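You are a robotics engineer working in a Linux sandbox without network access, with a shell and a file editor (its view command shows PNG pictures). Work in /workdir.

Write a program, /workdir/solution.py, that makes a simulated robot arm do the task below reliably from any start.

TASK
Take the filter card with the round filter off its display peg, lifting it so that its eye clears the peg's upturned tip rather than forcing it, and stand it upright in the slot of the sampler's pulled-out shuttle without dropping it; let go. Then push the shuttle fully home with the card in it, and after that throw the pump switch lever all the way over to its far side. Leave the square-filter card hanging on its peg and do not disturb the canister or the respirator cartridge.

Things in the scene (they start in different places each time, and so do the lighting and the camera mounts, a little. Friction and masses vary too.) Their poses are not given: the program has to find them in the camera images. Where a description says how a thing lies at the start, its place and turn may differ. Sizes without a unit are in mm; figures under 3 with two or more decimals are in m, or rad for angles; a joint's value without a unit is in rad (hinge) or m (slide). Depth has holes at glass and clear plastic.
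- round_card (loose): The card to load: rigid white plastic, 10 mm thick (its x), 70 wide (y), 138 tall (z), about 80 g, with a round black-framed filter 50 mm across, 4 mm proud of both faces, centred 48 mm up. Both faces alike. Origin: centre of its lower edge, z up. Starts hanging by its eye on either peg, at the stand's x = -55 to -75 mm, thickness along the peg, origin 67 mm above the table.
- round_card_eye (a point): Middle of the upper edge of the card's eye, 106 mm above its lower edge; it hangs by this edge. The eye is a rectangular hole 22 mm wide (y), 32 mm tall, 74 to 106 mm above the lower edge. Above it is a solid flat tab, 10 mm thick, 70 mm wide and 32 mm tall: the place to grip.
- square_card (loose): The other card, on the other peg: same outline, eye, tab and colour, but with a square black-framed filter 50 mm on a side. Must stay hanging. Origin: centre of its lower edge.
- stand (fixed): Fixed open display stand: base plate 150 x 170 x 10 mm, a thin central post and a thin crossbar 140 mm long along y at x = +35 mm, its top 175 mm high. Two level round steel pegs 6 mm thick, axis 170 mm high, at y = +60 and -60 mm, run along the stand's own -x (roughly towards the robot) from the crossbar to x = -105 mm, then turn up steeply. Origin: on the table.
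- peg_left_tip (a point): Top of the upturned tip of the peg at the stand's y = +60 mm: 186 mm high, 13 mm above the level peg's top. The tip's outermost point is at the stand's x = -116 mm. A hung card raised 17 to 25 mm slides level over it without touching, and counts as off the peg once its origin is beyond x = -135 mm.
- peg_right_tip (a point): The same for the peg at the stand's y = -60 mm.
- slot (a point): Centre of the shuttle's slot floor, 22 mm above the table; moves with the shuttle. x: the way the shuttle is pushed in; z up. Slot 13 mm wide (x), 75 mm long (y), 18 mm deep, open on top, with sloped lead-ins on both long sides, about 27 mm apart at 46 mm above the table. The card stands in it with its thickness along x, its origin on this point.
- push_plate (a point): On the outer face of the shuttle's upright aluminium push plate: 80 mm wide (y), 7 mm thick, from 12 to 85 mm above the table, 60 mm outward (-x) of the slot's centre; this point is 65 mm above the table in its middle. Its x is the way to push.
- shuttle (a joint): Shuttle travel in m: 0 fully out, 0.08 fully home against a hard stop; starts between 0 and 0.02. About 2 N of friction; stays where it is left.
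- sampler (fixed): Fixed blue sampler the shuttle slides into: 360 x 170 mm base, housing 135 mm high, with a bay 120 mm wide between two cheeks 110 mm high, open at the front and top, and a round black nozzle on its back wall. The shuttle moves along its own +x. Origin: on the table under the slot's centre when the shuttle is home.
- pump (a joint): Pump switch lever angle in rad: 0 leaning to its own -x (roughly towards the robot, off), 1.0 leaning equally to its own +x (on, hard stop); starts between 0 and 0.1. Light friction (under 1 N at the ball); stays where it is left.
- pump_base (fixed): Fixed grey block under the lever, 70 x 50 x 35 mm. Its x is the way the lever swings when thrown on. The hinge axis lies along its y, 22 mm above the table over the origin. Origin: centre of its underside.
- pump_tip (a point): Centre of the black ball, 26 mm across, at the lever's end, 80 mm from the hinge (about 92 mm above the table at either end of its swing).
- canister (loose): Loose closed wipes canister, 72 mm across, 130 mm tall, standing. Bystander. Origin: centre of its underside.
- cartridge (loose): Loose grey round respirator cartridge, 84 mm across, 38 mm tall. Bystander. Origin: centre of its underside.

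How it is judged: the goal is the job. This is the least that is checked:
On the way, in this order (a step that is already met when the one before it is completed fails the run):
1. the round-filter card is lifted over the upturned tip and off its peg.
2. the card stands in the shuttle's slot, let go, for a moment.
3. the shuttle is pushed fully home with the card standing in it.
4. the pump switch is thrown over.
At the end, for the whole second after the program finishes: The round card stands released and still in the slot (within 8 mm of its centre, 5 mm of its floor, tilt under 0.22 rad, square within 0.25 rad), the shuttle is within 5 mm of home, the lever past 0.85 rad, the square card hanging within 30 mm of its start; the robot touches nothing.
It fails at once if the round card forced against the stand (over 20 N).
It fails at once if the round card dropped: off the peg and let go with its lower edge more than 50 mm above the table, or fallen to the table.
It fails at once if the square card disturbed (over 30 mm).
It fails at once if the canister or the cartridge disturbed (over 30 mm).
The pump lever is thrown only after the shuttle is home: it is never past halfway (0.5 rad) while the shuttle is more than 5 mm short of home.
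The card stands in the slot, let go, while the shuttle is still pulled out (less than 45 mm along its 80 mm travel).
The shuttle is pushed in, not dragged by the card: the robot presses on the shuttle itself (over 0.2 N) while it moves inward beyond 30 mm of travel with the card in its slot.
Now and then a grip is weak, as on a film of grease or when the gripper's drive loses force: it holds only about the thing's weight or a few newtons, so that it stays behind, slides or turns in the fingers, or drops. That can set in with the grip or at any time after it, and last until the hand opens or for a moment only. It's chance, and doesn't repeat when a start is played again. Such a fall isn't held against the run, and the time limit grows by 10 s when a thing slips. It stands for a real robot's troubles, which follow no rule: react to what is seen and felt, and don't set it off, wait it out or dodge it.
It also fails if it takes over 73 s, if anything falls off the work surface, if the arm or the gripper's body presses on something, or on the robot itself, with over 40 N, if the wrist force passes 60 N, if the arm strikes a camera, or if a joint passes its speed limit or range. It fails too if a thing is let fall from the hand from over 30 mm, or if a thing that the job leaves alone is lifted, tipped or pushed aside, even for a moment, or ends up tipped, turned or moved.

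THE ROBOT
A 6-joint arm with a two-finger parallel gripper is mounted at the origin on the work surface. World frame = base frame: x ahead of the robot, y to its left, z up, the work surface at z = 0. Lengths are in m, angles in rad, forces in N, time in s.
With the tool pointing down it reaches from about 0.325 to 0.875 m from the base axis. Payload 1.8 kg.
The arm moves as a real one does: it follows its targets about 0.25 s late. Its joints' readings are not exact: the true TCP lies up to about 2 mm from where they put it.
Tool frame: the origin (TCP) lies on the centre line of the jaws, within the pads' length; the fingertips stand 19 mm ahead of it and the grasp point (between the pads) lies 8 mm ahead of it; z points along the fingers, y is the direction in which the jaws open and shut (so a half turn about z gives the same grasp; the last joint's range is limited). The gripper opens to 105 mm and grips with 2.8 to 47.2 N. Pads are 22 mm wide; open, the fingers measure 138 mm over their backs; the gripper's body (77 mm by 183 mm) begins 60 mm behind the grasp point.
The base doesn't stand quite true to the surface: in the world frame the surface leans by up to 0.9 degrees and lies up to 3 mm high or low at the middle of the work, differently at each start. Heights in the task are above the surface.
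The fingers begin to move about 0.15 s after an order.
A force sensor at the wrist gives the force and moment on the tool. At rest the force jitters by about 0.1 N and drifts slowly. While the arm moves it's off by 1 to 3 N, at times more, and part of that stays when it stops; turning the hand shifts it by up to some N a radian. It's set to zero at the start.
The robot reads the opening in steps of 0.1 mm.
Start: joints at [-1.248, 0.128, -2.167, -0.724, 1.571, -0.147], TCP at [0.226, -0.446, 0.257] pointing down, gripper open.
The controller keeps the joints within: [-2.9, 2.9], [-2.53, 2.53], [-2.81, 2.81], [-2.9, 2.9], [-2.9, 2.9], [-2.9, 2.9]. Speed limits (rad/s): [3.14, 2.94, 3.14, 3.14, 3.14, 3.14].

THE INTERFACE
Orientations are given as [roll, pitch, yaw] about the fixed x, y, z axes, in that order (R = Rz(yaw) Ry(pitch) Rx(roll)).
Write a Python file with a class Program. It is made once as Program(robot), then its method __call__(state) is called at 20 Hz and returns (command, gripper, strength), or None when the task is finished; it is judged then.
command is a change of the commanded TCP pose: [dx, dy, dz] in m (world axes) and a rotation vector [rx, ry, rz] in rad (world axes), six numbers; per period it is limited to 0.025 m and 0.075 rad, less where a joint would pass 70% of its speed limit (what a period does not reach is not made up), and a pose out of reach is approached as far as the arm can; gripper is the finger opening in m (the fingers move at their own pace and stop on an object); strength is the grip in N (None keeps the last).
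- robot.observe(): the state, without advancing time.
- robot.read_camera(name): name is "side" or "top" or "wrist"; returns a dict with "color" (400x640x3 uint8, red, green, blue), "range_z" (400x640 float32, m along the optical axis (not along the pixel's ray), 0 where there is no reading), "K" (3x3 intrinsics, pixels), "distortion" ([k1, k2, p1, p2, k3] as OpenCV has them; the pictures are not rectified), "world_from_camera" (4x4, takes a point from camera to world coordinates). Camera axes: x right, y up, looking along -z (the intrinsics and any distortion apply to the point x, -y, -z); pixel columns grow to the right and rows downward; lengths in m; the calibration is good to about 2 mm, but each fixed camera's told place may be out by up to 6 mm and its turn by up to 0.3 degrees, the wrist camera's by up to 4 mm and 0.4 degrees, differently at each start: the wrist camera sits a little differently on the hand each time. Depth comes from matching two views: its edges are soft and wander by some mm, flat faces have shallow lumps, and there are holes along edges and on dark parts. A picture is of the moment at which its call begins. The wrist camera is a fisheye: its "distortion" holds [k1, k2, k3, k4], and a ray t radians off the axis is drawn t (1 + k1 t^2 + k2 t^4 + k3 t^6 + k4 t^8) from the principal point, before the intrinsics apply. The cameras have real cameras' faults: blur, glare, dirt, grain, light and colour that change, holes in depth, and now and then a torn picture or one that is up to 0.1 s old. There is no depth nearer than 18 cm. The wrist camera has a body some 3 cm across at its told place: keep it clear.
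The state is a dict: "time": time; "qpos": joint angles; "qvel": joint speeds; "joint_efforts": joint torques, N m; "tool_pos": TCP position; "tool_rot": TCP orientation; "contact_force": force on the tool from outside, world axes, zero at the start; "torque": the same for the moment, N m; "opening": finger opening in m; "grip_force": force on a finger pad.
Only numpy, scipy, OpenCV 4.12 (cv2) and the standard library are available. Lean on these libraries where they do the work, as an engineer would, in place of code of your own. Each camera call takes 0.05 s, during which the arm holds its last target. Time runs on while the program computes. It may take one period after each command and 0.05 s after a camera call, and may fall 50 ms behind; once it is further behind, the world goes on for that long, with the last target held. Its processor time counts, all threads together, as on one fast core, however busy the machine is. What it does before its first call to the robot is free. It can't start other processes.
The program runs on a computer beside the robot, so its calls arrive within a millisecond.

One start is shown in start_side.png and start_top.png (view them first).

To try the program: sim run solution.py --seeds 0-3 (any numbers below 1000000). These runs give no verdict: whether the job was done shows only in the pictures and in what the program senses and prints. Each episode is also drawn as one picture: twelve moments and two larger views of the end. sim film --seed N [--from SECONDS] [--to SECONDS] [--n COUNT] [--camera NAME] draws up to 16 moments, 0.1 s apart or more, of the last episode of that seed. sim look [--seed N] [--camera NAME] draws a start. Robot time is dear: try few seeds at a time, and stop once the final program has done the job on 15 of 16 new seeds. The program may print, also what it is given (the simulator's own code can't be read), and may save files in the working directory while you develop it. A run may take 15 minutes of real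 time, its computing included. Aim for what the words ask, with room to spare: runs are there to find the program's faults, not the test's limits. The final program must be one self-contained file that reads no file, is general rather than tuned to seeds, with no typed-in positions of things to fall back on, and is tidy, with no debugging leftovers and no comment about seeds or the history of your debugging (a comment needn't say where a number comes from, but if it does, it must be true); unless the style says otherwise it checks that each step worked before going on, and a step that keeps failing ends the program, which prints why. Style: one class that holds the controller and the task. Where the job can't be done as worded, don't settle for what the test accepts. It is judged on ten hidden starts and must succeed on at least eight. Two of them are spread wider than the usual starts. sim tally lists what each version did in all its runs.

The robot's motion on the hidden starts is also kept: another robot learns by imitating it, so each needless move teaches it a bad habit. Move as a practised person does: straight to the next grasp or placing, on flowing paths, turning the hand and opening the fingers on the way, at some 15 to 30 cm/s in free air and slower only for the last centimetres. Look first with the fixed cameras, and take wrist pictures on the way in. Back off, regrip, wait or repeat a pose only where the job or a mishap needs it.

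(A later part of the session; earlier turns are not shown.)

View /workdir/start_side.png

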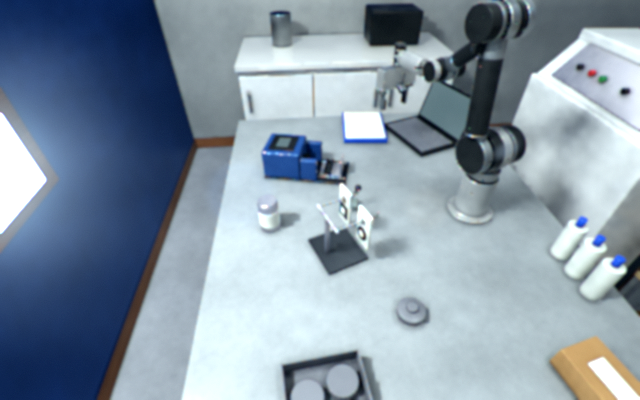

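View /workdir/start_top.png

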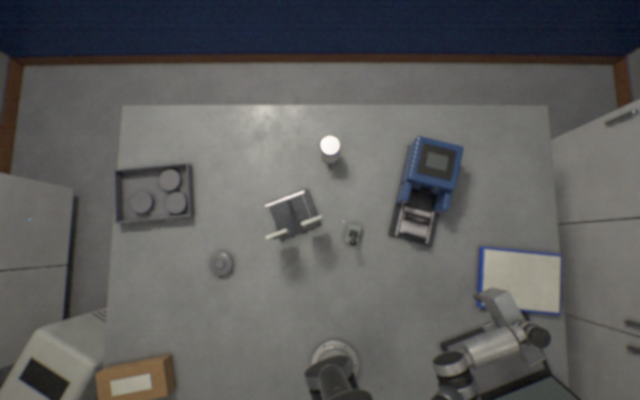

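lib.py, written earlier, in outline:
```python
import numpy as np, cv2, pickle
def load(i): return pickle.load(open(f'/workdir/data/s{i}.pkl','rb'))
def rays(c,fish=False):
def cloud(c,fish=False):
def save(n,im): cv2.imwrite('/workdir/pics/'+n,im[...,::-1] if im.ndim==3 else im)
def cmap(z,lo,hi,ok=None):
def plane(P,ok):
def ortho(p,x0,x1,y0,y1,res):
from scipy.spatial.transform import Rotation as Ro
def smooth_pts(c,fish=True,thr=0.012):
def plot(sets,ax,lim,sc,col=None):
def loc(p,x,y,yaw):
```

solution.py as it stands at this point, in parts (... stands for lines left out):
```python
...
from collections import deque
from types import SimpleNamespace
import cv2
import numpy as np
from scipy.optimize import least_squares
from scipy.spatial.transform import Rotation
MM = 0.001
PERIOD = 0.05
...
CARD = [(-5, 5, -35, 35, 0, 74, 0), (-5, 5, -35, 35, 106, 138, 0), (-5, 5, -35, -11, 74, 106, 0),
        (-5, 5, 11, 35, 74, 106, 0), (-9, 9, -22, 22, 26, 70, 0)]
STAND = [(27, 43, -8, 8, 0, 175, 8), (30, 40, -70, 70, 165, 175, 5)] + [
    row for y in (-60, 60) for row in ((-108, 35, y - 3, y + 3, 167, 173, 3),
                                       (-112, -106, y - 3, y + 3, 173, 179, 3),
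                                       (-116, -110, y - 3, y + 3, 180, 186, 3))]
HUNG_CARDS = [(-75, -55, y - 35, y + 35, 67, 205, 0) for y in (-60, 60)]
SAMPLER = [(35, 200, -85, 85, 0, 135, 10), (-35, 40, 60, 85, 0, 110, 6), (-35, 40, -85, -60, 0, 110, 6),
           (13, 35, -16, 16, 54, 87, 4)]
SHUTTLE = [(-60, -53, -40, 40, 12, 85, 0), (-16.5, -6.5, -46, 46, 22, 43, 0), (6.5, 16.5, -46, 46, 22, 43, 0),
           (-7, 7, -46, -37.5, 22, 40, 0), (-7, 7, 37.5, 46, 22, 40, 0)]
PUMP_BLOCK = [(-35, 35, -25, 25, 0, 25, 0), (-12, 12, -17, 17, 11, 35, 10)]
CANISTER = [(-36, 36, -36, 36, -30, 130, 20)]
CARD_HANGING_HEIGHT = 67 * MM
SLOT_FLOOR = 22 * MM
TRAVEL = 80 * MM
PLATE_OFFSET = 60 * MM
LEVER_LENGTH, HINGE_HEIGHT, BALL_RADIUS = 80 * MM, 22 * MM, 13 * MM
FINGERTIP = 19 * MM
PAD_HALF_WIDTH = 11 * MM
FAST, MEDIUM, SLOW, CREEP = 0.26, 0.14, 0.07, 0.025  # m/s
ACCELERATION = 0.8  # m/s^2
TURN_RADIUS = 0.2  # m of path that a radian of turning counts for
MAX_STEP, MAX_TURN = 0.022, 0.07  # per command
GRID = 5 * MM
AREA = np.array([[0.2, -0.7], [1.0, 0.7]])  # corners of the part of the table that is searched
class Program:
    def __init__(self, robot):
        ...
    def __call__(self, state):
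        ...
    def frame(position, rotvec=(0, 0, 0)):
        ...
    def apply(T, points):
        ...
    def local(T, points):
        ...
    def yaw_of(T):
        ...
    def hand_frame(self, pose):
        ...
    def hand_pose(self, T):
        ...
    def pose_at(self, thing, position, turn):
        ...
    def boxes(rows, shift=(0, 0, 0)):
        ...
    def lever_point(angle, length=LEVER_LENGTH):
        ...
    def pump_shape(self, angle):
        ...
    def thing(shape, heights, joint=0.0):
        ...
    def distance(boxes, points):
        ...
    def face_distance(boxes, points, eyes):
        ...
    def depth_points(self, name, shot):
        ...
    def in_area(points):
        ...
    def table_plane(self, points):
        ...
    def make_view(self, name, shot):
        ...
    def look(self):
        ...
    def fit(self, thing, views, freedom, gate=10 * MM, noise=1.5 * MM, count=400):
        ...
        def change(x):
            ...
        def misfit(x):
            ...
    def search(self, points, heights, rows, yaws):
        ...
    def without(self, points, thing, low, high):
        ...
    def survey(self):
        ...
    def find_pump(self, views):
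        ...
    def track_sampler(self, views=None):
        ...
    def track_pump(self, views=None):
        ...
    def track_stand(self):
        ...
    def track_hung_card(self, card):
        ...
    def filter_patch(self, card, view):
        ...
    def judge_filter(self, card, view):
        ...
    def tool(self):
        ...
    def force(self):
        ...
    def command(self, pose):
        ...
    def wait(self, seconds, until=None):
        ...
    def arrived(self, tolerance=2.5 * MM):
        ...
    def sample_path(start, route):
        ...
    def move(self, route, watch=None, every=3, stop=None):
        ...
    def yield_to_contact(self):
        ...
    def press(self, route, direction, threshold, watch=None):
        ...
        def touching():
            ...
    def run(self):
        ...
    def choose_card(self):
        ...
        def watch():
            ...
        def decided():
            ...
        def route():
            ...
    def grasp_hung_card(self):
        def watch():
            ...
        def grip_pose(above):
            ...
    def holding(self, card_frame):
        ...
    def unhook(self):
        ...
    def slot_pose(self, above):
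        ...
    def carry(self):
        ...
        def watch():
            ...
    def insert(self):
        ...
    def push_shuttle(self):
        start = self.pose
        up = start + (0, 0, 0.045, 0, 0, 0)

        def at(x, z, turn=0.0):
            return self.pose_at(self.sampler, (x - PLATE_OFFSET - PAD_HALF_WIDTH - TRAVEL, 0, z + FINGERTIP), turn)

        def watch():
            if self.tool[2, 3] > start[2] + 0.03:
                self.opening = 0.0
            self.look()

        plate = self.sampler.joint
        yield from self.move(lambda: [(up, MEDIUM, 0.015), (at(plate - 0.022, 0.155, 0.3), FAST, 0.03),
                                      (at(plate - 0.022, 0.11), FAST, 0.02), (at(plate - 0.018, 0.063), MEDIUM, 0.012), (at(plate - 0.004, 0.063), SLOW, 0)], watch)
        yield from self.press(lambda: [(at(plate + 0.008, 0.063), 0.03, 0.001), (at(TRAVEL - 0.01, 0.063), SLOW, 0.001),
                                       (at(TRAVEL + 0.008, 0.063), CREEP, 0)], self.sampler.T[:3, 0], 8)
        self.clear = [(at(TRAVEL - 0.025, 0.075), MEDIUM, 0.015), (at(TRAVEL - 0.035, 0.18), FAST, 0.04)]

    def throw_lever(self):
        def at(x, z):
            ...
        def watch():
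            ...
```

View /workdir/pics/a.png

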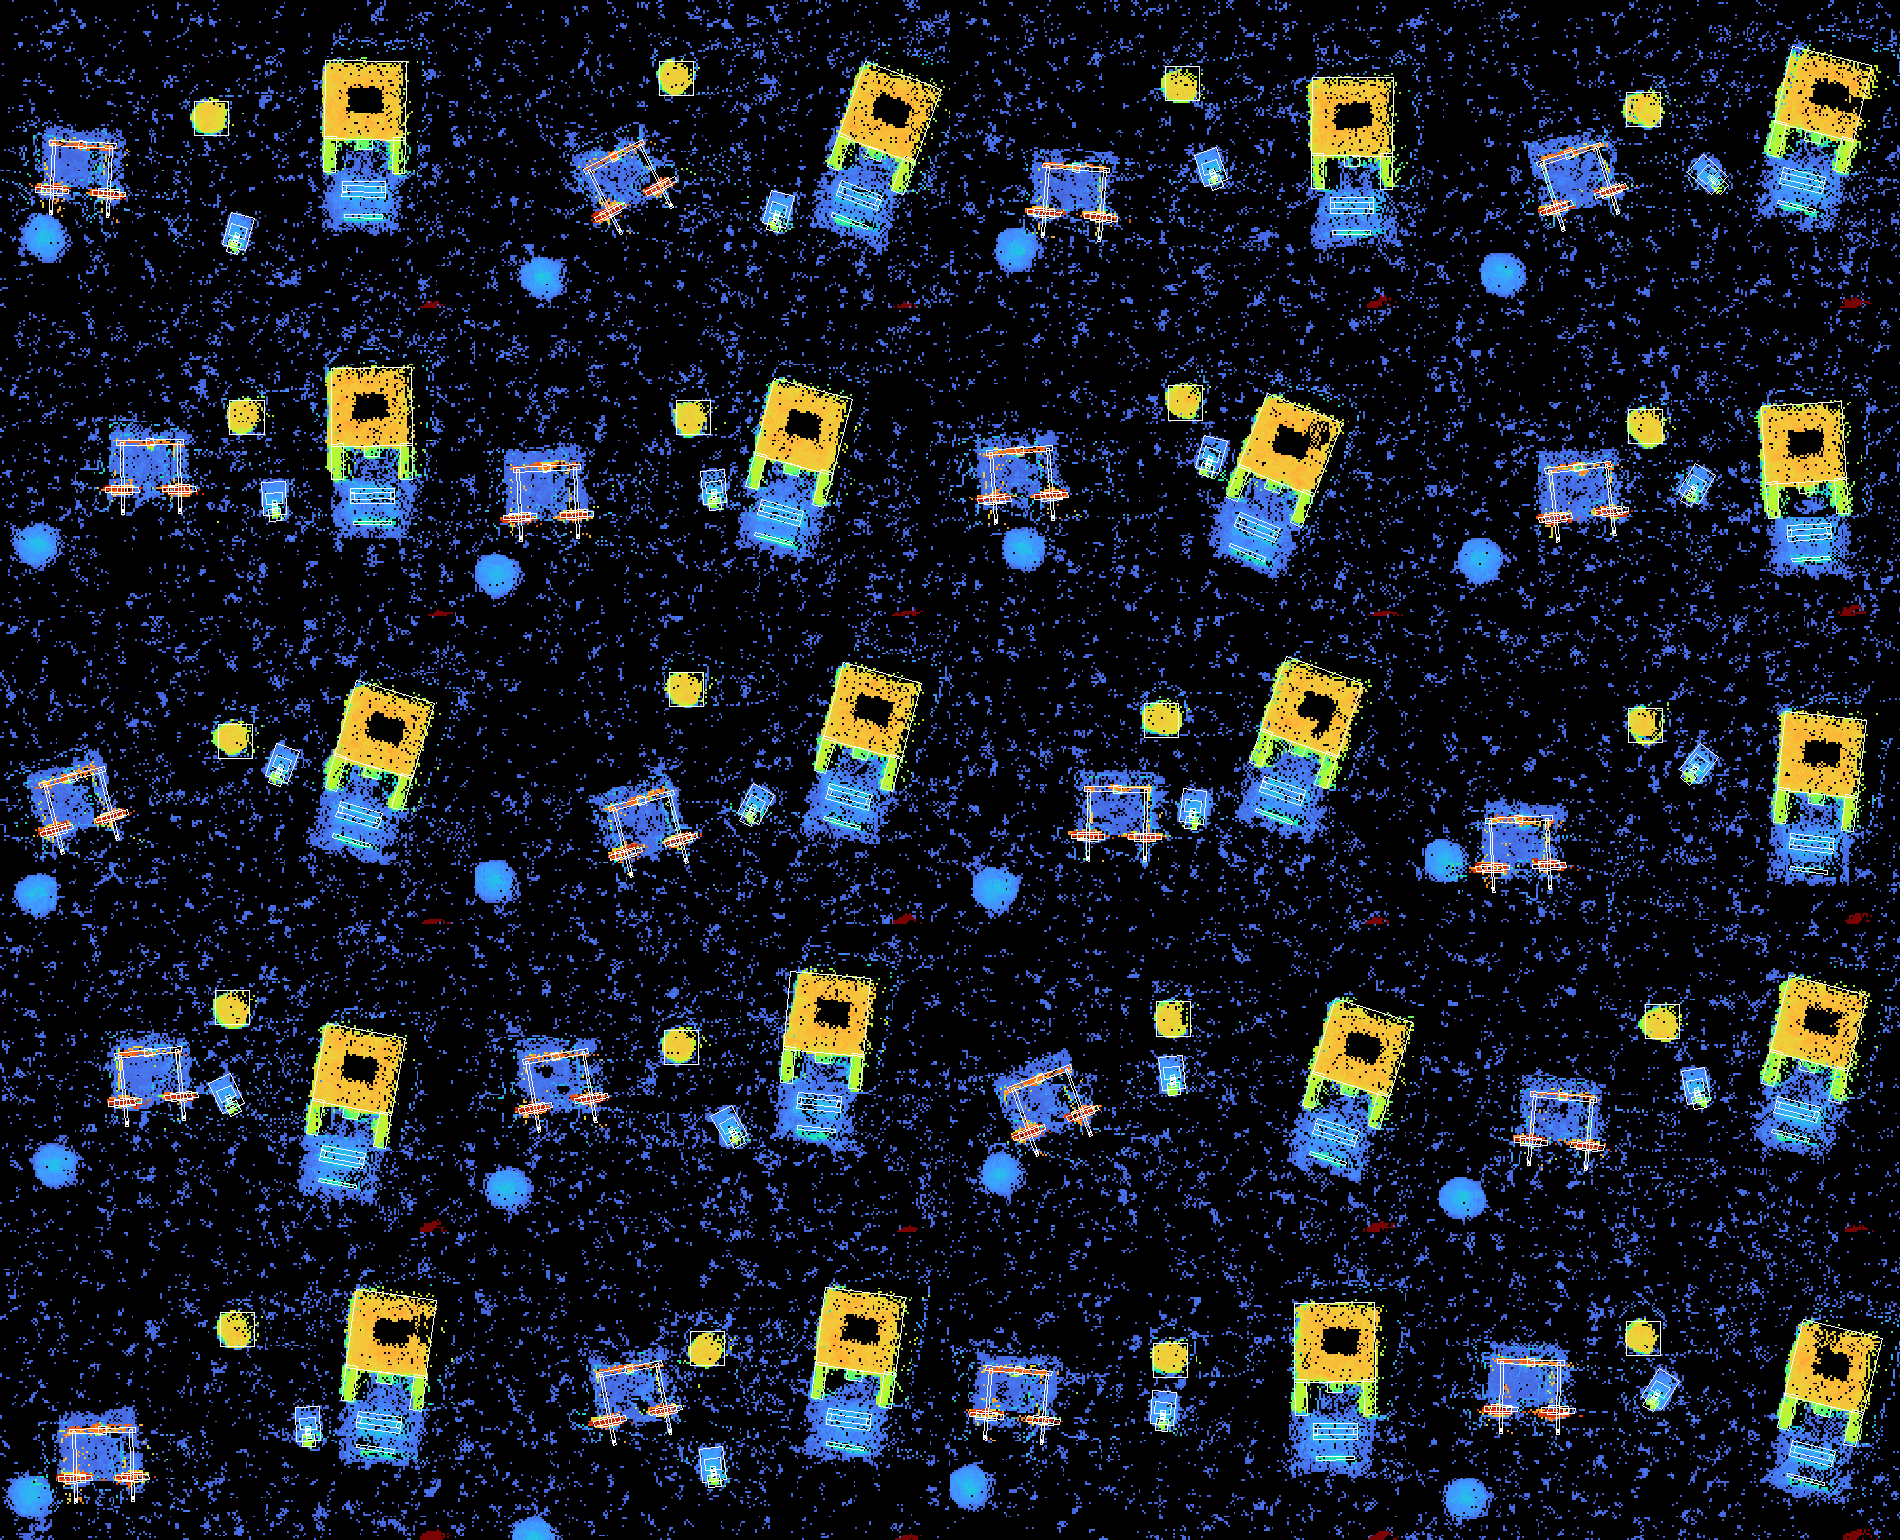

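```bash
cd /workdir; cat > devtail.py <<'E'

import pickle, os, time, traceback
Base = Program
class Program(Base):
    def __init__(s, robot):
        super().__init__(robot); s.log=[]; s.shots=[]; s.notes=[]; s.phase=''
    def stack(s):
        g=s.task; n=[]
        while g is not None and hasattr(g,'gi_code'):
            n.append(g.gi_code.co_name); g=g.gi_yieldfrom
        return '/'.join(n[1:])
    def make_view(s,name,shot):
        v=super().make_view(name,shot)
        s.shots.append((s.state['time'],s.phase,name,shot,s.state,None if v is None else v.T)); return v
    def note(s,*a):
        s.notes.append((s.state['time'],)+a)
    def __call__(s, st):
        try: c=super().__call__(st)
        except Exception: print(traceback.format_exc()); c=None
        s.phase=s.stack()
        f=lambda t:(t.T.copy(),t.joint)
        if hasattr(s,'pose'):
            s.log.append(dict(t=st['time'],phase=s.phase,st=st,pose=s.pose.copy(),tool=s.tool,force=s.force,op=s.opening,sampler=f(s.sampler),stand=f(s.stand),pump=f(s.pump),cards=[f(k) for k in s.cards],round=s.roundness.copy(),held=getattr(s,'held',np.eye(4)).copy()))
        if c is None:
            fn='/workdir/data/tmp%d.pkl'%int.from_bytes(os.urandom(4),'big')
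            end={n:s.robot.read_camera(n) for n in ('top','side','wrist')}
            pickle.dump(dict(log=s.log,shots=s.shots,W=s.world_from_table,notes=s.notes,end=end),open(fn,'wb')); print('FILE',fn)
        return c
E
cat > go.sh <<'E'
#!/bin/bash
cd /workdir; cat solution.py ${TAIL:-devtail.py} > dev.py
sim run dev.py --seeds $1 > out.txt 2>&1
python3 - <<'P'
import re,os
seed=None
for l in open('out.txt'):
    m=re.match(r'seed (\d+):',l)
    if m: seed=m.group(1)
    m=re.search(r'FILE (\S+)',l)
    if m: os.rename(m.group(1),f'data/r{seed}.pkl')
    elif l.strip()!='printed:': print(l.rstrip().replace("peaks (forces smoothed over 0.04 s; joint_speed as a share of its limit)",""))
P
E
chmod +x go.sh
cat > tl.py <<'E'
import sys; from lib import *
np.set_printoptions(suppress=True,linewidth=220)
d=pickle.load(open(f'data/r{sys.argv[1]}.pkl','rb'));a=float(sys.argv[2]) if len(sys.argv)>2 else 0;b=float(sys.argv[3]) if len(sys.argv)>3 else 99;k=int(sys.argv[4]) if len(sys.argv)>4 else 1
for l in d['log'][::k]:
    if a<=l['t']<=b: print('%.2f'%l['t'],l['phase'][-34:],(l['pose'][:3]*1e3).round(1),((l['tool'][:3,3]-l['pose'][:3])*1e3).round(1),'F',l['force'].round(1),'M',l['st']['torque'].round(2),'op %.1f %.1f'%(l['st']['opening']*1e3,l['st']['grip_force']))
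E
cat > est.py <<'E'
import sys; from lib import *
np.set_printoptions(suppress=True,linewidth=220)
d=pickle.load(open(f'data/r{sys.argv[1]}.pkl','rb'));last=''
f=lambda t,j=1e3:'(%.1f %.1f %.3f %.1f)'%(t[0][0,3]*1e3,t[0][1,3]*1e3,np.arctan2(t[0][1,0],t[0][0,0]),t[1]*j)
for l in d['log']:
    s='sam'+f(l['sampler'])+' st'+f(l['stand'])+' c'+f(l['cards'][0])+f(l['cards'][1])+' p'+f(l['pump'],100)+str(l['round'].round(2))
    if s!=last: print('%.2f'%l['t'],l['phase'][:10],s)
    last=s
E
./go.sh 0; python3 est.py 0; python3 tl.py 0 4 99 2
```

```text
seed 0: stopped at 17.41 s: the force at the wrist passed 60 N (17.41 s, 0.19 s of it while the program computed)
  : {'wrist_N': 61.25, 'joint_speed': 0.32}
seed 0 drawn, picture: /workdir/pics/film_22_0.png
1 run
Traceback (most recent call last):
  File "/workdir/est.py", line 3, in <module>
    d=pickle.load(open(f'data/r{sys.argv[1]}.pkl','rb'));last=''
                  ~~~~^^^^^^^^^^^^^^^^^^^^^^^^^^^^^^^^^
FileNotFoundError: [Errno 2] No such file or directory: 'data/r0.pkl'
Traceback (most recent call last):
  File "/workdir/tl.py", line 3, in <module>
    d=pickle.load(open(f'data/r{sys.argv[1]}.pkl','rb'));a=float(sys.argv[2]) if len(sys.argv)>2 else 0;b=float(sys.argv[3]) if len(sys.argv)>3 else 99;k=int(sys.argv[4]) if len(sys.argv)>4 else 1
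                  ~~~~^^^^^^^^^^^^^^^^^^^^^^^^^^^^^^^^^
FileNotFoundError: [Errno 2] No such file or directory: 'data/r0.pkl'
```

View /workdir/pics/film_22_0.png

```bash
cd /workdir; sim film --seed 0 --from 12 --to 17.4 --n 12 --camera wrist; ls data
```

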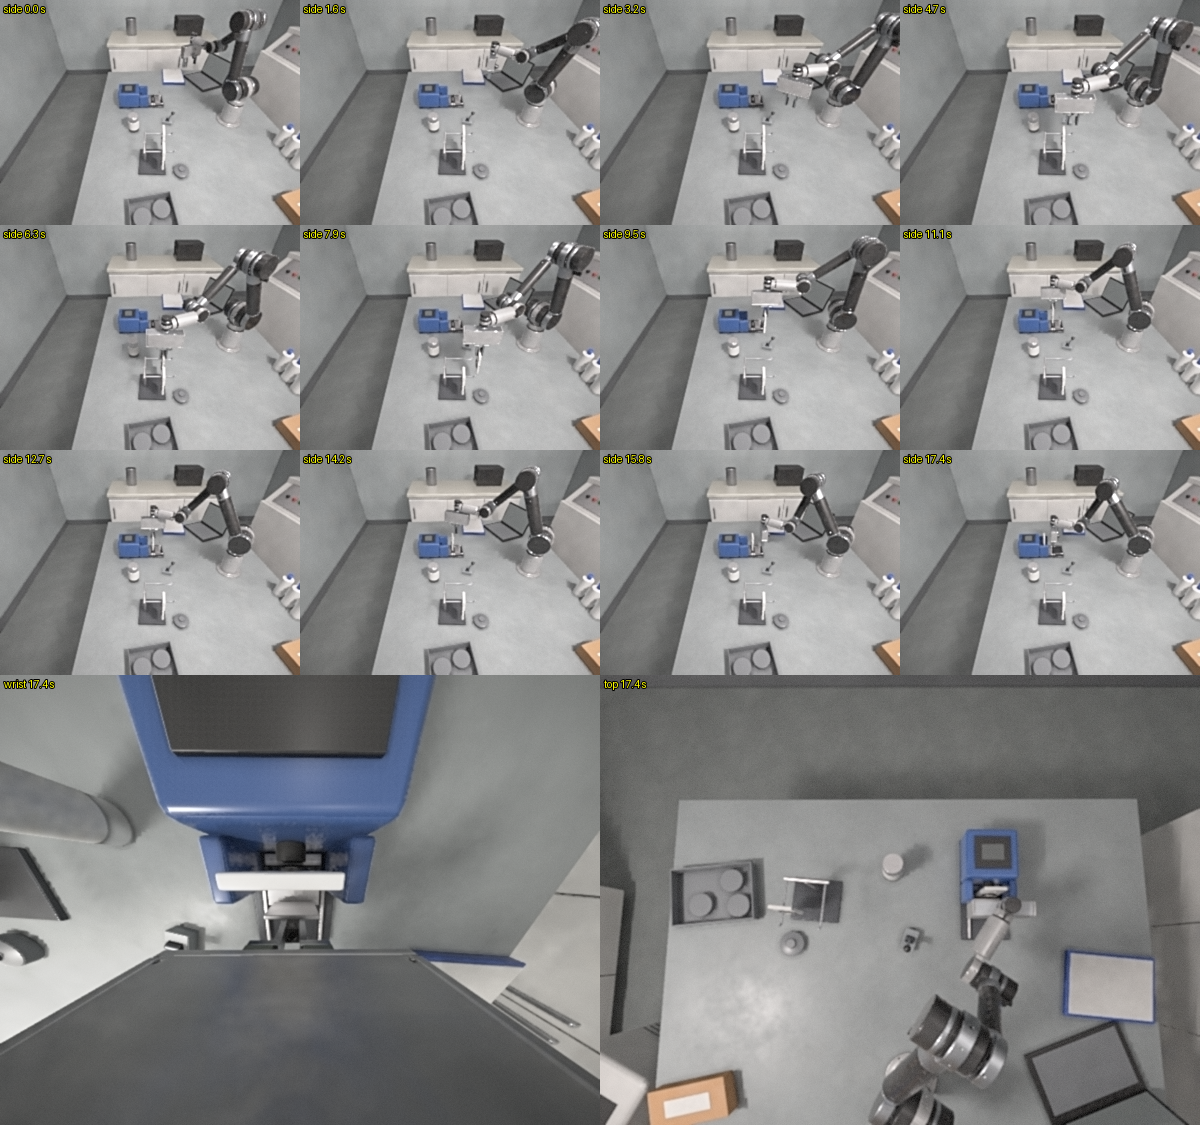

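```text
picture: /workdir/pics/part_0_0.png
ex.pkl
ex0.pkl
s0.pkl
s1.pkl
s10.pkl
s11.pkl
s12.pkl
s13.pkl
s14.pkl
s15.pkl
s16.pkl
s17.pkl
s18.pkl
s19.pkl
s2.pkl
s3.pkl
s4.pkl
s5.pkl
s6.pkl
s7.pkl
s8.pkl
s9.pkl
```

```bash
cd /workdir; cat > devtail.py <<'E'

import pickle, os, time, traceback
Base = Program
class Program(Base):
    def __init__(s, robot):
        super().__init__(robot); s.phase=''
        fn='/workdir/data/tmp%d.pkl'%int.from_bytes(os.urandom(4),'big'); s.out=open(fn,'wb'); print('FILE',fn)
    def put(s,k,v): pickle.dump((k,v),s.out,5); s.out.flush()
    def stack(s):
        g=s.task; n=[]
        while g is not None and hasattr(g,'gi_code'):
            n.append(g.gi_code.co_name); g=g.gi_yieldfrom
        return '/'.join(n[1:])
    def make_view(s,name,shot):
        v=super().make_view(name,shot)
        s.put('shots',(s.state['time'],s.phase,name,shot,s.state,None if v is None else v.T,s.world_from_table)); return v
    def __call__(s, st):
        try: c=super().__call__(st)
        except Exception: print(traceback.format_exc()); c=None
        s.phase=s.stack()
        f=lambda t:(t.T.copy(),t.joint)
        if hasattr(s,'pose'):
            s.put('log',dict(t=st['time'],phase=s.phase,st=st,pose=s.pose.copy(),tool=s.tool,force=s.force,op=s.opening,sampler=f(s.sampler),stand=f(s.stand),pump=f(s.pump),cards=[f(k) for k in s.cards],round=s.roundness.copy(),held=getattr(s,'held',np.eye(4)).copy()))
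        if c is None:
            s.put('end',{n:s.robot.read_camera(n) for n in ('top','side','wrist')})
        return c
E
cat >> lib.py <<'E'
def run(i):
    d={'log':[],'shots':[],'end':[],'note':[]};f=open(f'/workdir/data/r{i}.pkl','rb')
    while True:
        try: k,v=pickle.load(f)
        except Exception: return d
        d[k].append(v)
E
sed -i "s/pickle.load(open(f'data\/r{sys.argv\[1\]}.pkl','rb'))/run(sys.argv[1])/" tl.py est.py
sed -i 's/(at(TRAVEL - 0.01, 0.063), SLOW, 0.001)/(at(TRAVEL - 0.025, 0.063), SLOW, 0.001)/; s/(at(TRAVEL + 0.008, 0.063), CREEP, 0)/(at(TRAVEL + 0.008, 0.063), 0.012, 0)/' solution.py
./go.sh 0; python3 est.py 0; python3 tl.py 0 5.5 99 1
```

```text
seed 0: stopped at 8.02 s: the program stopped with an error, or used up its computing time (8.02 s, 0.12 s of it while the program computed)
  : {'wrist_N': 4.92, 'joint_speed': 0.24}
    Traceback (most recent call last):
      File "/workdir/dev.py", line 618, in __call__
        s.put('log',dict(t=st['time'],phase=s.phase,st=st,pose=s.pose.copy(),tool=s.tool,force=s.force,op=s.opening,sampler=f(s.sampler),stand=f(s.stand),pump=f(s.pump),cards=[f(k) for k in s.cards],round=s.roundness.copy(),held=getattr(s,'held',np.eye(4)).copy()))
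        ~~~~~^^^^^^^^^^^^^^^^^^^^^^^^^^^^^^^^^^^^^^^^^^^^^^^^^^^^^^^^^^^^^^^^^^^^^^^^^^^^^^^^^^^^^^^^^^^^^^^^^^^^^^^^^^^^^^^^^^^^^^^^^^^^^^^^^^^^^^^^^^^^^^^^^^^^^^^^^^^^^^^^^^^^^^^^^^^^^^^^^^^^^^^^^^^^^^^^^^^^^^^^^^^^^^^^^^^^^^^^^^^^^^^^^^^^^^^^^^^^^^^^^^^^^^^^^^^^
      File "/workdir/dev.py", line 603, in put
        def put(s,k,v): pickle.dump((k,v),s.out,5); s.out.flush()
                                                    ~~~~~~~~~~~^^
    OSError: [Errno 27] File too large
    Traceback (most recent call last):
      File "/workdir/dev.py", line 613, in __call__
        try: c=super().__call__(st)
               ~~~~~~~~~~~~~~~~^^^^
      File "/workdir/dev.py", line 73, in __call__
        return next(self.task, None)
      File "/workdir/dev.py", line 479, in run
        yield from self.carry()
      File "/workdir/dev.py", line 554, in carry
        yield from self.move(lambda: [(aside, FAST, 0.1), (self.slot_pose(0.11), FAST, 0.06), (self.slot_pose(0.035), MEDIUM, 0)], watch)
      File "/workdir/dev.py", line 447, in move
        watch()
        ~~~~~^^
      File "/workdir/dev.py", line 551, in watch
        if self.look():
           ~~~~~~~~~^^
      File "/workdir/dev.py", line 197, in look
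        view = self.make_view("wrist", self.robot.read_camera("wrist"))
      File "/workdir/dev.py", line 611, in make_view
        s.put('shots',(s.state['time'],s.phase,name,shot,s.state,None if v is None else v.T,s.world_from_table)); return v
        ~~~~~^^^^^^^^^^^^^^^^^^^^^^^^^^^^^^^^^^^^^^^^^^^^^^^^^^^^^^^^^^^^^^^^^^^^^^^^^^^^^^^^^^^^^^^^^^^^^^^^^^^
      File "/workdir/dev.py", line 603, in put
        def put(s,k,v): pickle.dump((k,v),s.out,5); s.out.flush()
                        ~~~~~~~~~~~^^^^^^^^^^^^^^^
    OSError: [Errno 27] File too large

    Exception ignored in: <_io.BufferedWriter name='/workdir/data/tmp3291814137.pkl'>
    OSError: [Errno 27] File too large
seed 0 drawn, picture: /workdir/pics/film_23_0.png
1 run
0.00 choose_car sam(620.6 -268.5 -0.016 10.0) st(608.8 324.1 -0.091 0.0) c(538.6 270.2 -0.091 0.0)(549.6 389.7 -0.091 0.0) p(465.2 -3.1 -0.344 5.0)[0. 0.]
0.38 choose_car sam(616.7 -264.3 -0.004 5.6) st(608.8 324.1 -0.091 0.0) c(538.6 270.2 -0.091 0.0)(549.6 389.7 -0.091 0.0) p(465.2 -3.1 -0.344 5.0)[0. 0.]
0.57 choose_car sam(616.2 -264.4 -0.009 6.1) st(608.8 324.1 -0.091 0.0) c(538.6 270.2 -0.091 0.0)(549.6 389.7 -0.091 0.0) p(465.2 -3.1 -0.344 5.0)[0. 0.]
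0.78 choose_car sam(616.2 -264.5 -0.008 5.9) st(608.8 324.1 -0.091 0.0) c(538.6 270.2 -0.091 0.0)(549.6 389.7 -0.091 0.0) p(465.2 -3.1 -0.344 5.0)[0. 0.]
0.97 choose_car sam(617.0 -265.2 -0.005 5.4) st(608.8 324.1 -0.091 0.0) c(538.6 270.2 -0.091 0.0)(549.6 389.7 -0.091 0.0) p(465.2 -3.1 -0.344 5.0)[0. 0.]
1.18 choose_car sam(617.3 -265.8 -0.004 5.8) st(608.8 324.1 -0.091 0.0) c(538.6 270.2 -0.091 0.0)(549.6 389.7 -0.091 0.0) p(465.2 -3.1 -0.344 5.0)[0. 0.]
1.38 choose_car sam(618.1 -266.0 -0.005 5.9) st(608.8 324.1 -0.091 0.0) c(538.6 270.2 -0.091 0.0)(549.6 389.7 -0.091 0.0) p(465.2 -3.1 -0.344 5.0)[0. 0.]
1.57 choose_car sam(618.4 -265.9 -0.013 5.9) st(608.8 324.1 -0.091 0.0) c(538.6 270.2 -0.091 0.0)(549.6 389.7 -0.091 0.0) p(465.2 -3.1 -0.344 5.0)[0. 0.]
1.77 choose_car sam(619.1 -265.9 -0.010 5.9) st(608.8 324.1 -0.091 0.0) c(538.6 270.2 -0.091 0.0)(549.6 389.7 -0.091 0.0) p(465.2 -3.1 -0.344 5.0)[0. 0.]
1.98 choose_car sam(619.6 -266.1 -0.008 5.6) st(608.8 324.1 -0.091 0.0) c(538.6 270.2 -0.091 0.0)(549.6 389.7 -0.091 0.0) p(465.2 -3.1 -0.344 5.0)[0. 0.]
2.17 choose_car sam(620.1 -265.9 -0.010 6.2) st(608.8 324.1 -0.091 0.0) c(538.6 270.2 -0.091 0.0)(549.6 389.7 -0.091 0.0) p(465.2 -3.1 -0.344 5.0)[0. 0.]
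2.38 choose_car sam(620.1 -265.9 -0.010 6.2) st(604.9 327.3 -0.071 0.0) c(534.8 273.0 -0.066 0.0)(548.7 391.4 -0.032 0.0) p(465.2 -3.1 -0.344 5.0)[0. 0.]
2.58 choose_car sam(620.1 -265.9 -0.010 6.2) st(604.8 327.6 -0.071 0.0) c(535.7 272.9 -0.062 0.0)(549.0 392.2 -0.036 0.0) p(465.2 -3.1 -0.344 5.0)[0.16 0.  ]
2.77 choose_car sam(620.1 -265.9 -0.010 6.2) st(605.4 327.3 -0.071 0.0) c(536.5 273.2 -0.070 0.0)(550.0 392.1 -0.006 0.0) p(465.2 -3.1 -0.344 5.0)[ 0.34 -0.25]
2.98 choose_car sam(620.1 -265.9 -0.010 6.2) st(605.8 327.1 -0.071 0.0) c(537.0 273.2 -0.068 0.0)(550.8 392.2 -0.000 0.0) p(465.2 -3.1 -0.344 5.0)[ 0.55 -0.51]
3.17 choose_car sam(620.1 -265.9 -0.010 6.2) st(606.3 326.8 -0.061 0.0) c(537.7 273.9 -0.076 0.0)(551.9 392.6 -0.015 0.0) p(465.2 -3.1 -0.344 5.0)[ 0.8  -0.72]
3.38 choose_car sam(620.1 -265.9 -0.010 6.2) st(607.0 327.2 -0.071 0.0) c(538.4 274.7 -0.092 0.0)(553.1 393.0 -0.054 0.0) p(465.2 -3.1 -0.344 5.0)[ 0.98 -0.91]
3.58 choose_car sam(620.1 -265.9 -0.010 6.2) st(607.7 327.8 -0.078 0.0) c(538.9 274.0 -0.090 0.0)(554.1 392.7 -0.079 0.0) p(465.2 -3.1 -0.344 5.0)[ 1.3  -1.06]
3.77 choose_car sam(620.1 -265.9 -0.010 6.2) st(608.1 328.1 -0.087 0.0) c(539.2 274.5 -0.090 0.0)(554.4 392.9 -0.081 0.0) p(465.2 -3.1 -0.344 5.0)[ 1.59 -1.25]
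3.88 grasp_hung sam(620.1 -265.9 -0.010 6.2) st(608.3 328.0 -0.096 0.0) c(539.3 274.7 -0.093 0.0)(554.8 393.1 -0.083 0.0) p(465.2 -3.1 -0.344 5.0)[ 1.84 -1.46]
4.08 grasp_hung sam(620.1 -265.9 -0.010 6.2) st(608.3 328.4 -0.089 0.0) c(539.6 274.5 -0.090 0.0)(554.3 393.1 -0.076 0.0) p(465.2 -3.1 -0.344 5.0)[ 1.84 -1.46]
4.28 grasp_hung sam(620.1 -265.9 -0.010 6.2) st(608.3 328.6 -0.092 0.0) c(539.5 274.5 -0.088 0.0)(554.5 393.6 -0.080 0.0) p(465.2 -3.1 -0.344 5.0)[ 1.84 -1.46]
4.47 grasp_hung sam(620.1 -265.9 -0.010 6.2) st(608.7 328.3 -0.093 0.0) c(539.6 274.0 -0.085 0.0)(555.0 393.2 -0.080 0.0) p(465.2 -3.1 -0.344 5.0)[ 1.84 -1.46]
4.67 grasp_hung sam(620.1 -265.9 -0.010 6.2) st(608.7 327.9 -0.084 0.0) c(539.7 273.6 -0.084 0.0)(554.3 392.4 -0.071 0.0) p(465.2 -3.1 -0.344 5.0)[ 1.84 -1.46]
4.88 grasp_hung sam(620.1 -265.9 -0.010 6.2) st(608.9 328.3 -0.082 0.0) c(539.8 273.7 -0.085 0.0)(554.4 392.7 -0.069 0.0) p(465.2 -3.1 -0.344 5.0)[ 1.84 -1.46]
5.08 grasp_hung sam(620.1 -265.9 -0.010 6.2) st(608.6 327.9 -0.085 0.0) c(540.0 273.8 -0.104 0.0)(554.4 392.4 -0.072 0.0) p(465.2 -3.1 -0.344 5.0)[ 1.84 -1.46]
5.28 grasp_hung sam(620.1 -265.9 -0.010 6.2) st(608.8 328.2 -0.085 0.0) c(540.3 273.6 -0.084 0.0)(554.6 392.8 -0.072 0.0) p(465.2 -3.1 -0.344 5.0)[ 1.84 -1.46]
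5.53 grasp_hung_card/wait [540.3 273.6 199. ] [ 0.8  0.1 11.3] F [-4.2 -8.4  0.6] M [-0.26  0.14  0.09] op 32.0 0.0
5.58 grasp_hung_card/wait [540.3 273.6 199. ] [ 0.7 -0.   8.1] F [-4.4 -8.1  0.3] M [-0.27  0.15  0.09] op 32.0 0.0
5.62 grasp_hung_card/wait [540.3 273.6 199. ] [ 0.5 -0.2  5.4] F [-4.4 -8.  -0.1] M [-0.26  0.15  0.08] op 32.0 0.0
5.67 grasp_hung_card/wait [540.3 273.6 199. ] [ 0.3 -0.3  3.4] F [-3.8 -8.2  0.1] M [-0.27  0.14  0.09] op 32.0 0.0
5.72 grasp_hung_card/wait [540.3 273.6 199. ] [ 0.3 -0.4  2.3] F [-3.8 -8.5  0.1] M [-0.26  0.14  0.09] op 32.0 0.0
5.78 grasp_hung_card/wait [540.3 273.6 199. ] [ 0.3 -0.4  1.9] F [-4.  -8.3  0.2] M [-0.26  0.15  0.08] op 32.0 0.0
5.83 grasp_hung_card/wait [540.3 273.6 199. ] [ 0.4 -0.4  1.8] F [-4.1 -8.2  0.1] M [-0.26  0.14  0.09] op 32.0 0.0
5.88 grasp_hung_card/wait [540.3 273.6 199. ] [ 0.4 -0.3  1.8] F [-4.1 -8.2  0.2] M [-0.26  0.14  0.09] op 32.0 0.0
5.92 grasp_hung_card/wait [540.3 273.6 199. ] [ 0.4 -0.4  1.7] F [-4.  -8.1  0.2] M [-0.26  0.15  0.09] op 27.8 0.0
5.97 grasp_hung_card/wait [540.3 273.6 199. ] [ 0.4 -0.3  1.7] F [-4.1 -8.2  0.2] M [-0.26  0.15  0.09] op 20.2 0.0
6.03 grasp_hung_card/wait [540.3 273.6 199. ] [ 0.3 -0.3  1.6] F [-4.2 -7.8  0.3] M [-0.24  0.17  0.09] op 11.3 0.1
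6.08 unhook/move [540.3 273.6 201. ] [ 0.3 -0.3 -0.5] F [-4.8 -8.7  0.9] M [-0.43  0.3   0.09] op 10.0 12.0
6.17 unhook/move [540.3 273.6 208. ] [ 0.4 -0.3 -7.6] F [-4.6 -8.3  1.7] M [-0.3   0.24  0.08] op 10.0 12.0
6.22 unhook/move [540.3 273.6 211.5] [  0.4  -0.3 -11.1] F [-4.6 -8.3  1.7] M [-0.3   0.23  0.09] op 10.0 12.0
6.28 unhook/move [540.3 273.6 215. ] [  0.4  -0.3 -14.6] F [-4.5 -8.3  1.9] M [-0.29  0.24  0.09] op 10.0 12.0
6.38 unhook/move [536.5 273.9 219.9] [  4.   -0.8 -19.6] F [-2.5 -7.6  5.6] M [-0.14 -0.13  0.09] op 10.0 12.0
6.42 unhook/move [533.  274.2 220. ] [  6.1  -1.5 -19.6] F [-3.6 -7.6  3. ] M [-0.13 -0.03  0.08] op 10.0 12.0
6.47 unhook/move [529.5 274.5 220. ] [  7.9  -2.4 -19.1] F [-4.7 -8.2 -1.5] M [-0.27  0.17  0.09] op 10.0 12.0
6.58 unhook/move [522.5 275.1 220. ] [ 13.8  -3.4 -12.3] F [-4.7 -8.5 -0.9] M [-0.25  0.13  0.09] op 10.0 12.0
6.62 unhook/move [519.  275.4 220. ] [17.  -3.7 -7.7] F [-4.6 -8.2 -0.6] M [-0.25  0.15  0.09] op 10.0 12.0
6.67 unhook/move [515.5 275.7 220. ] [20.4 -4.  -3.4] F [-4.  -8.3 -0.5] M [-0.26  0.15  0.09] op 10.0 12.0
6.78 unhook/move [508.6 276.3 220. ] [25.9 -4.9  3.1] F [-3.6 -8.8 -0.3] M [-0.29  0.08  0.08] op 10.0 12.0
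6.83 unhook/move [505.1 276.6 220. ] [25.9 -5.5  3.2] F [-3.4 -8.6 -0.4] M [-0.28  0.14  0.09] op 10.0 12.0
6.88 unhook/move [501.6 276.9 220. ] [25.2 -5.6  2.4] F [-3.5 -8.4  0.3] M [-0.27  0.12  0.08] op 10.0 12.0
6.97 unhook/move [494.6 277.5 220. ] [22.7 -4.9  0.1] F [-4.2 -8.3 -0.6] M [-0.27  0.18  0.09] op 10.0 12.0
7.03 unhook/move [491.1 277.8 220. ] [22.4 -4.3  0.1] F [-4.2 -8.5 -0.7] M [-0.26  0.16  0.1 ] op 10.0 12.0
7.08 unhook/move [487.6 278.1 220. ] [22.6 -3.6  0.5] F [-4.  -8.1 -0.1] M [-0.25  0.13  0.08] op 10.0 12.0
7.17 unhook/move [480.7 278.7 220. ] [22.1 -2.9  0.6] F [-4.5 -7.7 -0.4] M [-0.26  0.15  0.09] op 10.0 12.0
7.22 unhook/move [477.2 279.  220. ] [21.9 -2.7  0.7] F [-4.2 -7.9 -0.8] M [-0.26  0.16  0.09] op 10.0 12.0
7.28 unhook/move [473.7 279.3 220. ] [22.2 -2.5  0.9] F [-4.  -8.4 -1. ] M [-0.26  0.13  0.09] op 10.0 12.0
7.38 unhook/move [466.7 279.9 220. ] [21.8 -2.3  0.8] F [-3.8 -8.1 -0.8] M [-0.26  0.15  0.1 ] op 10.0 12.0
7.42 unhook/move [463.2 280.2 220. ] [21.7 -2.3  0.8] F [-4.7 -7.9 -0.6] M [-0.26  0.16  0.09] op 10.0 12.0
7.47 unhook/move [459.8 280.5 220. ] [22.1 -2.3  1. ] F [-4.1 -7.9 -0.6] M [-0.26  0.13  0.09] op 10.0 12.0
7.58 unhook/move [454.2 281.  220. ] [20.4 -2.1  0.8] F [-3.8 -7.9 -1.4] M [-0.26  0.15  0.09] op 10.0 12.0
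7.62 carry/move [453.5 279.6 221.2] [17.5 -0.4 -0.4] F [-4.5 -8.1 -1.4] M [-0.25  0.16  0.09] op 10.0 12.0
7.67 carry/move [452.  276.8 223.6] [16.   2.7 -2.6] F [-4.5 -8.1 -0.8] M [-0.25  0.14  0.09] op 9.8 25.0
7.72 carry/move [449.7 272.6 227.3] [15.   7.2 -6.2] F [-4.4 -7.7 -1. ] M [-0.25  0.14  0.09] op 9.8 25.0
7.78 carry/move [447.1 266.5 231.7] [ 14.3  13.3 -10.7] F [-4.2 -7.8 -0.8] M [-0.24  0.16  0.09] op 9.8 25.0
7.88 carry/move [441.6 248.3 242.7] [ 14.5  30.1 -20.2] F [-4.  -7.6 -0.8] M [-0.26  0.16  0.09] op 9.8 25.0
7.92 carry/move [439.6 236.6 248.1] [ 14.6  41.  -23.4] F [-4.3 -7.2 -0.3] M [-0.27  0.15  0.09] op 9.8 25.0
```

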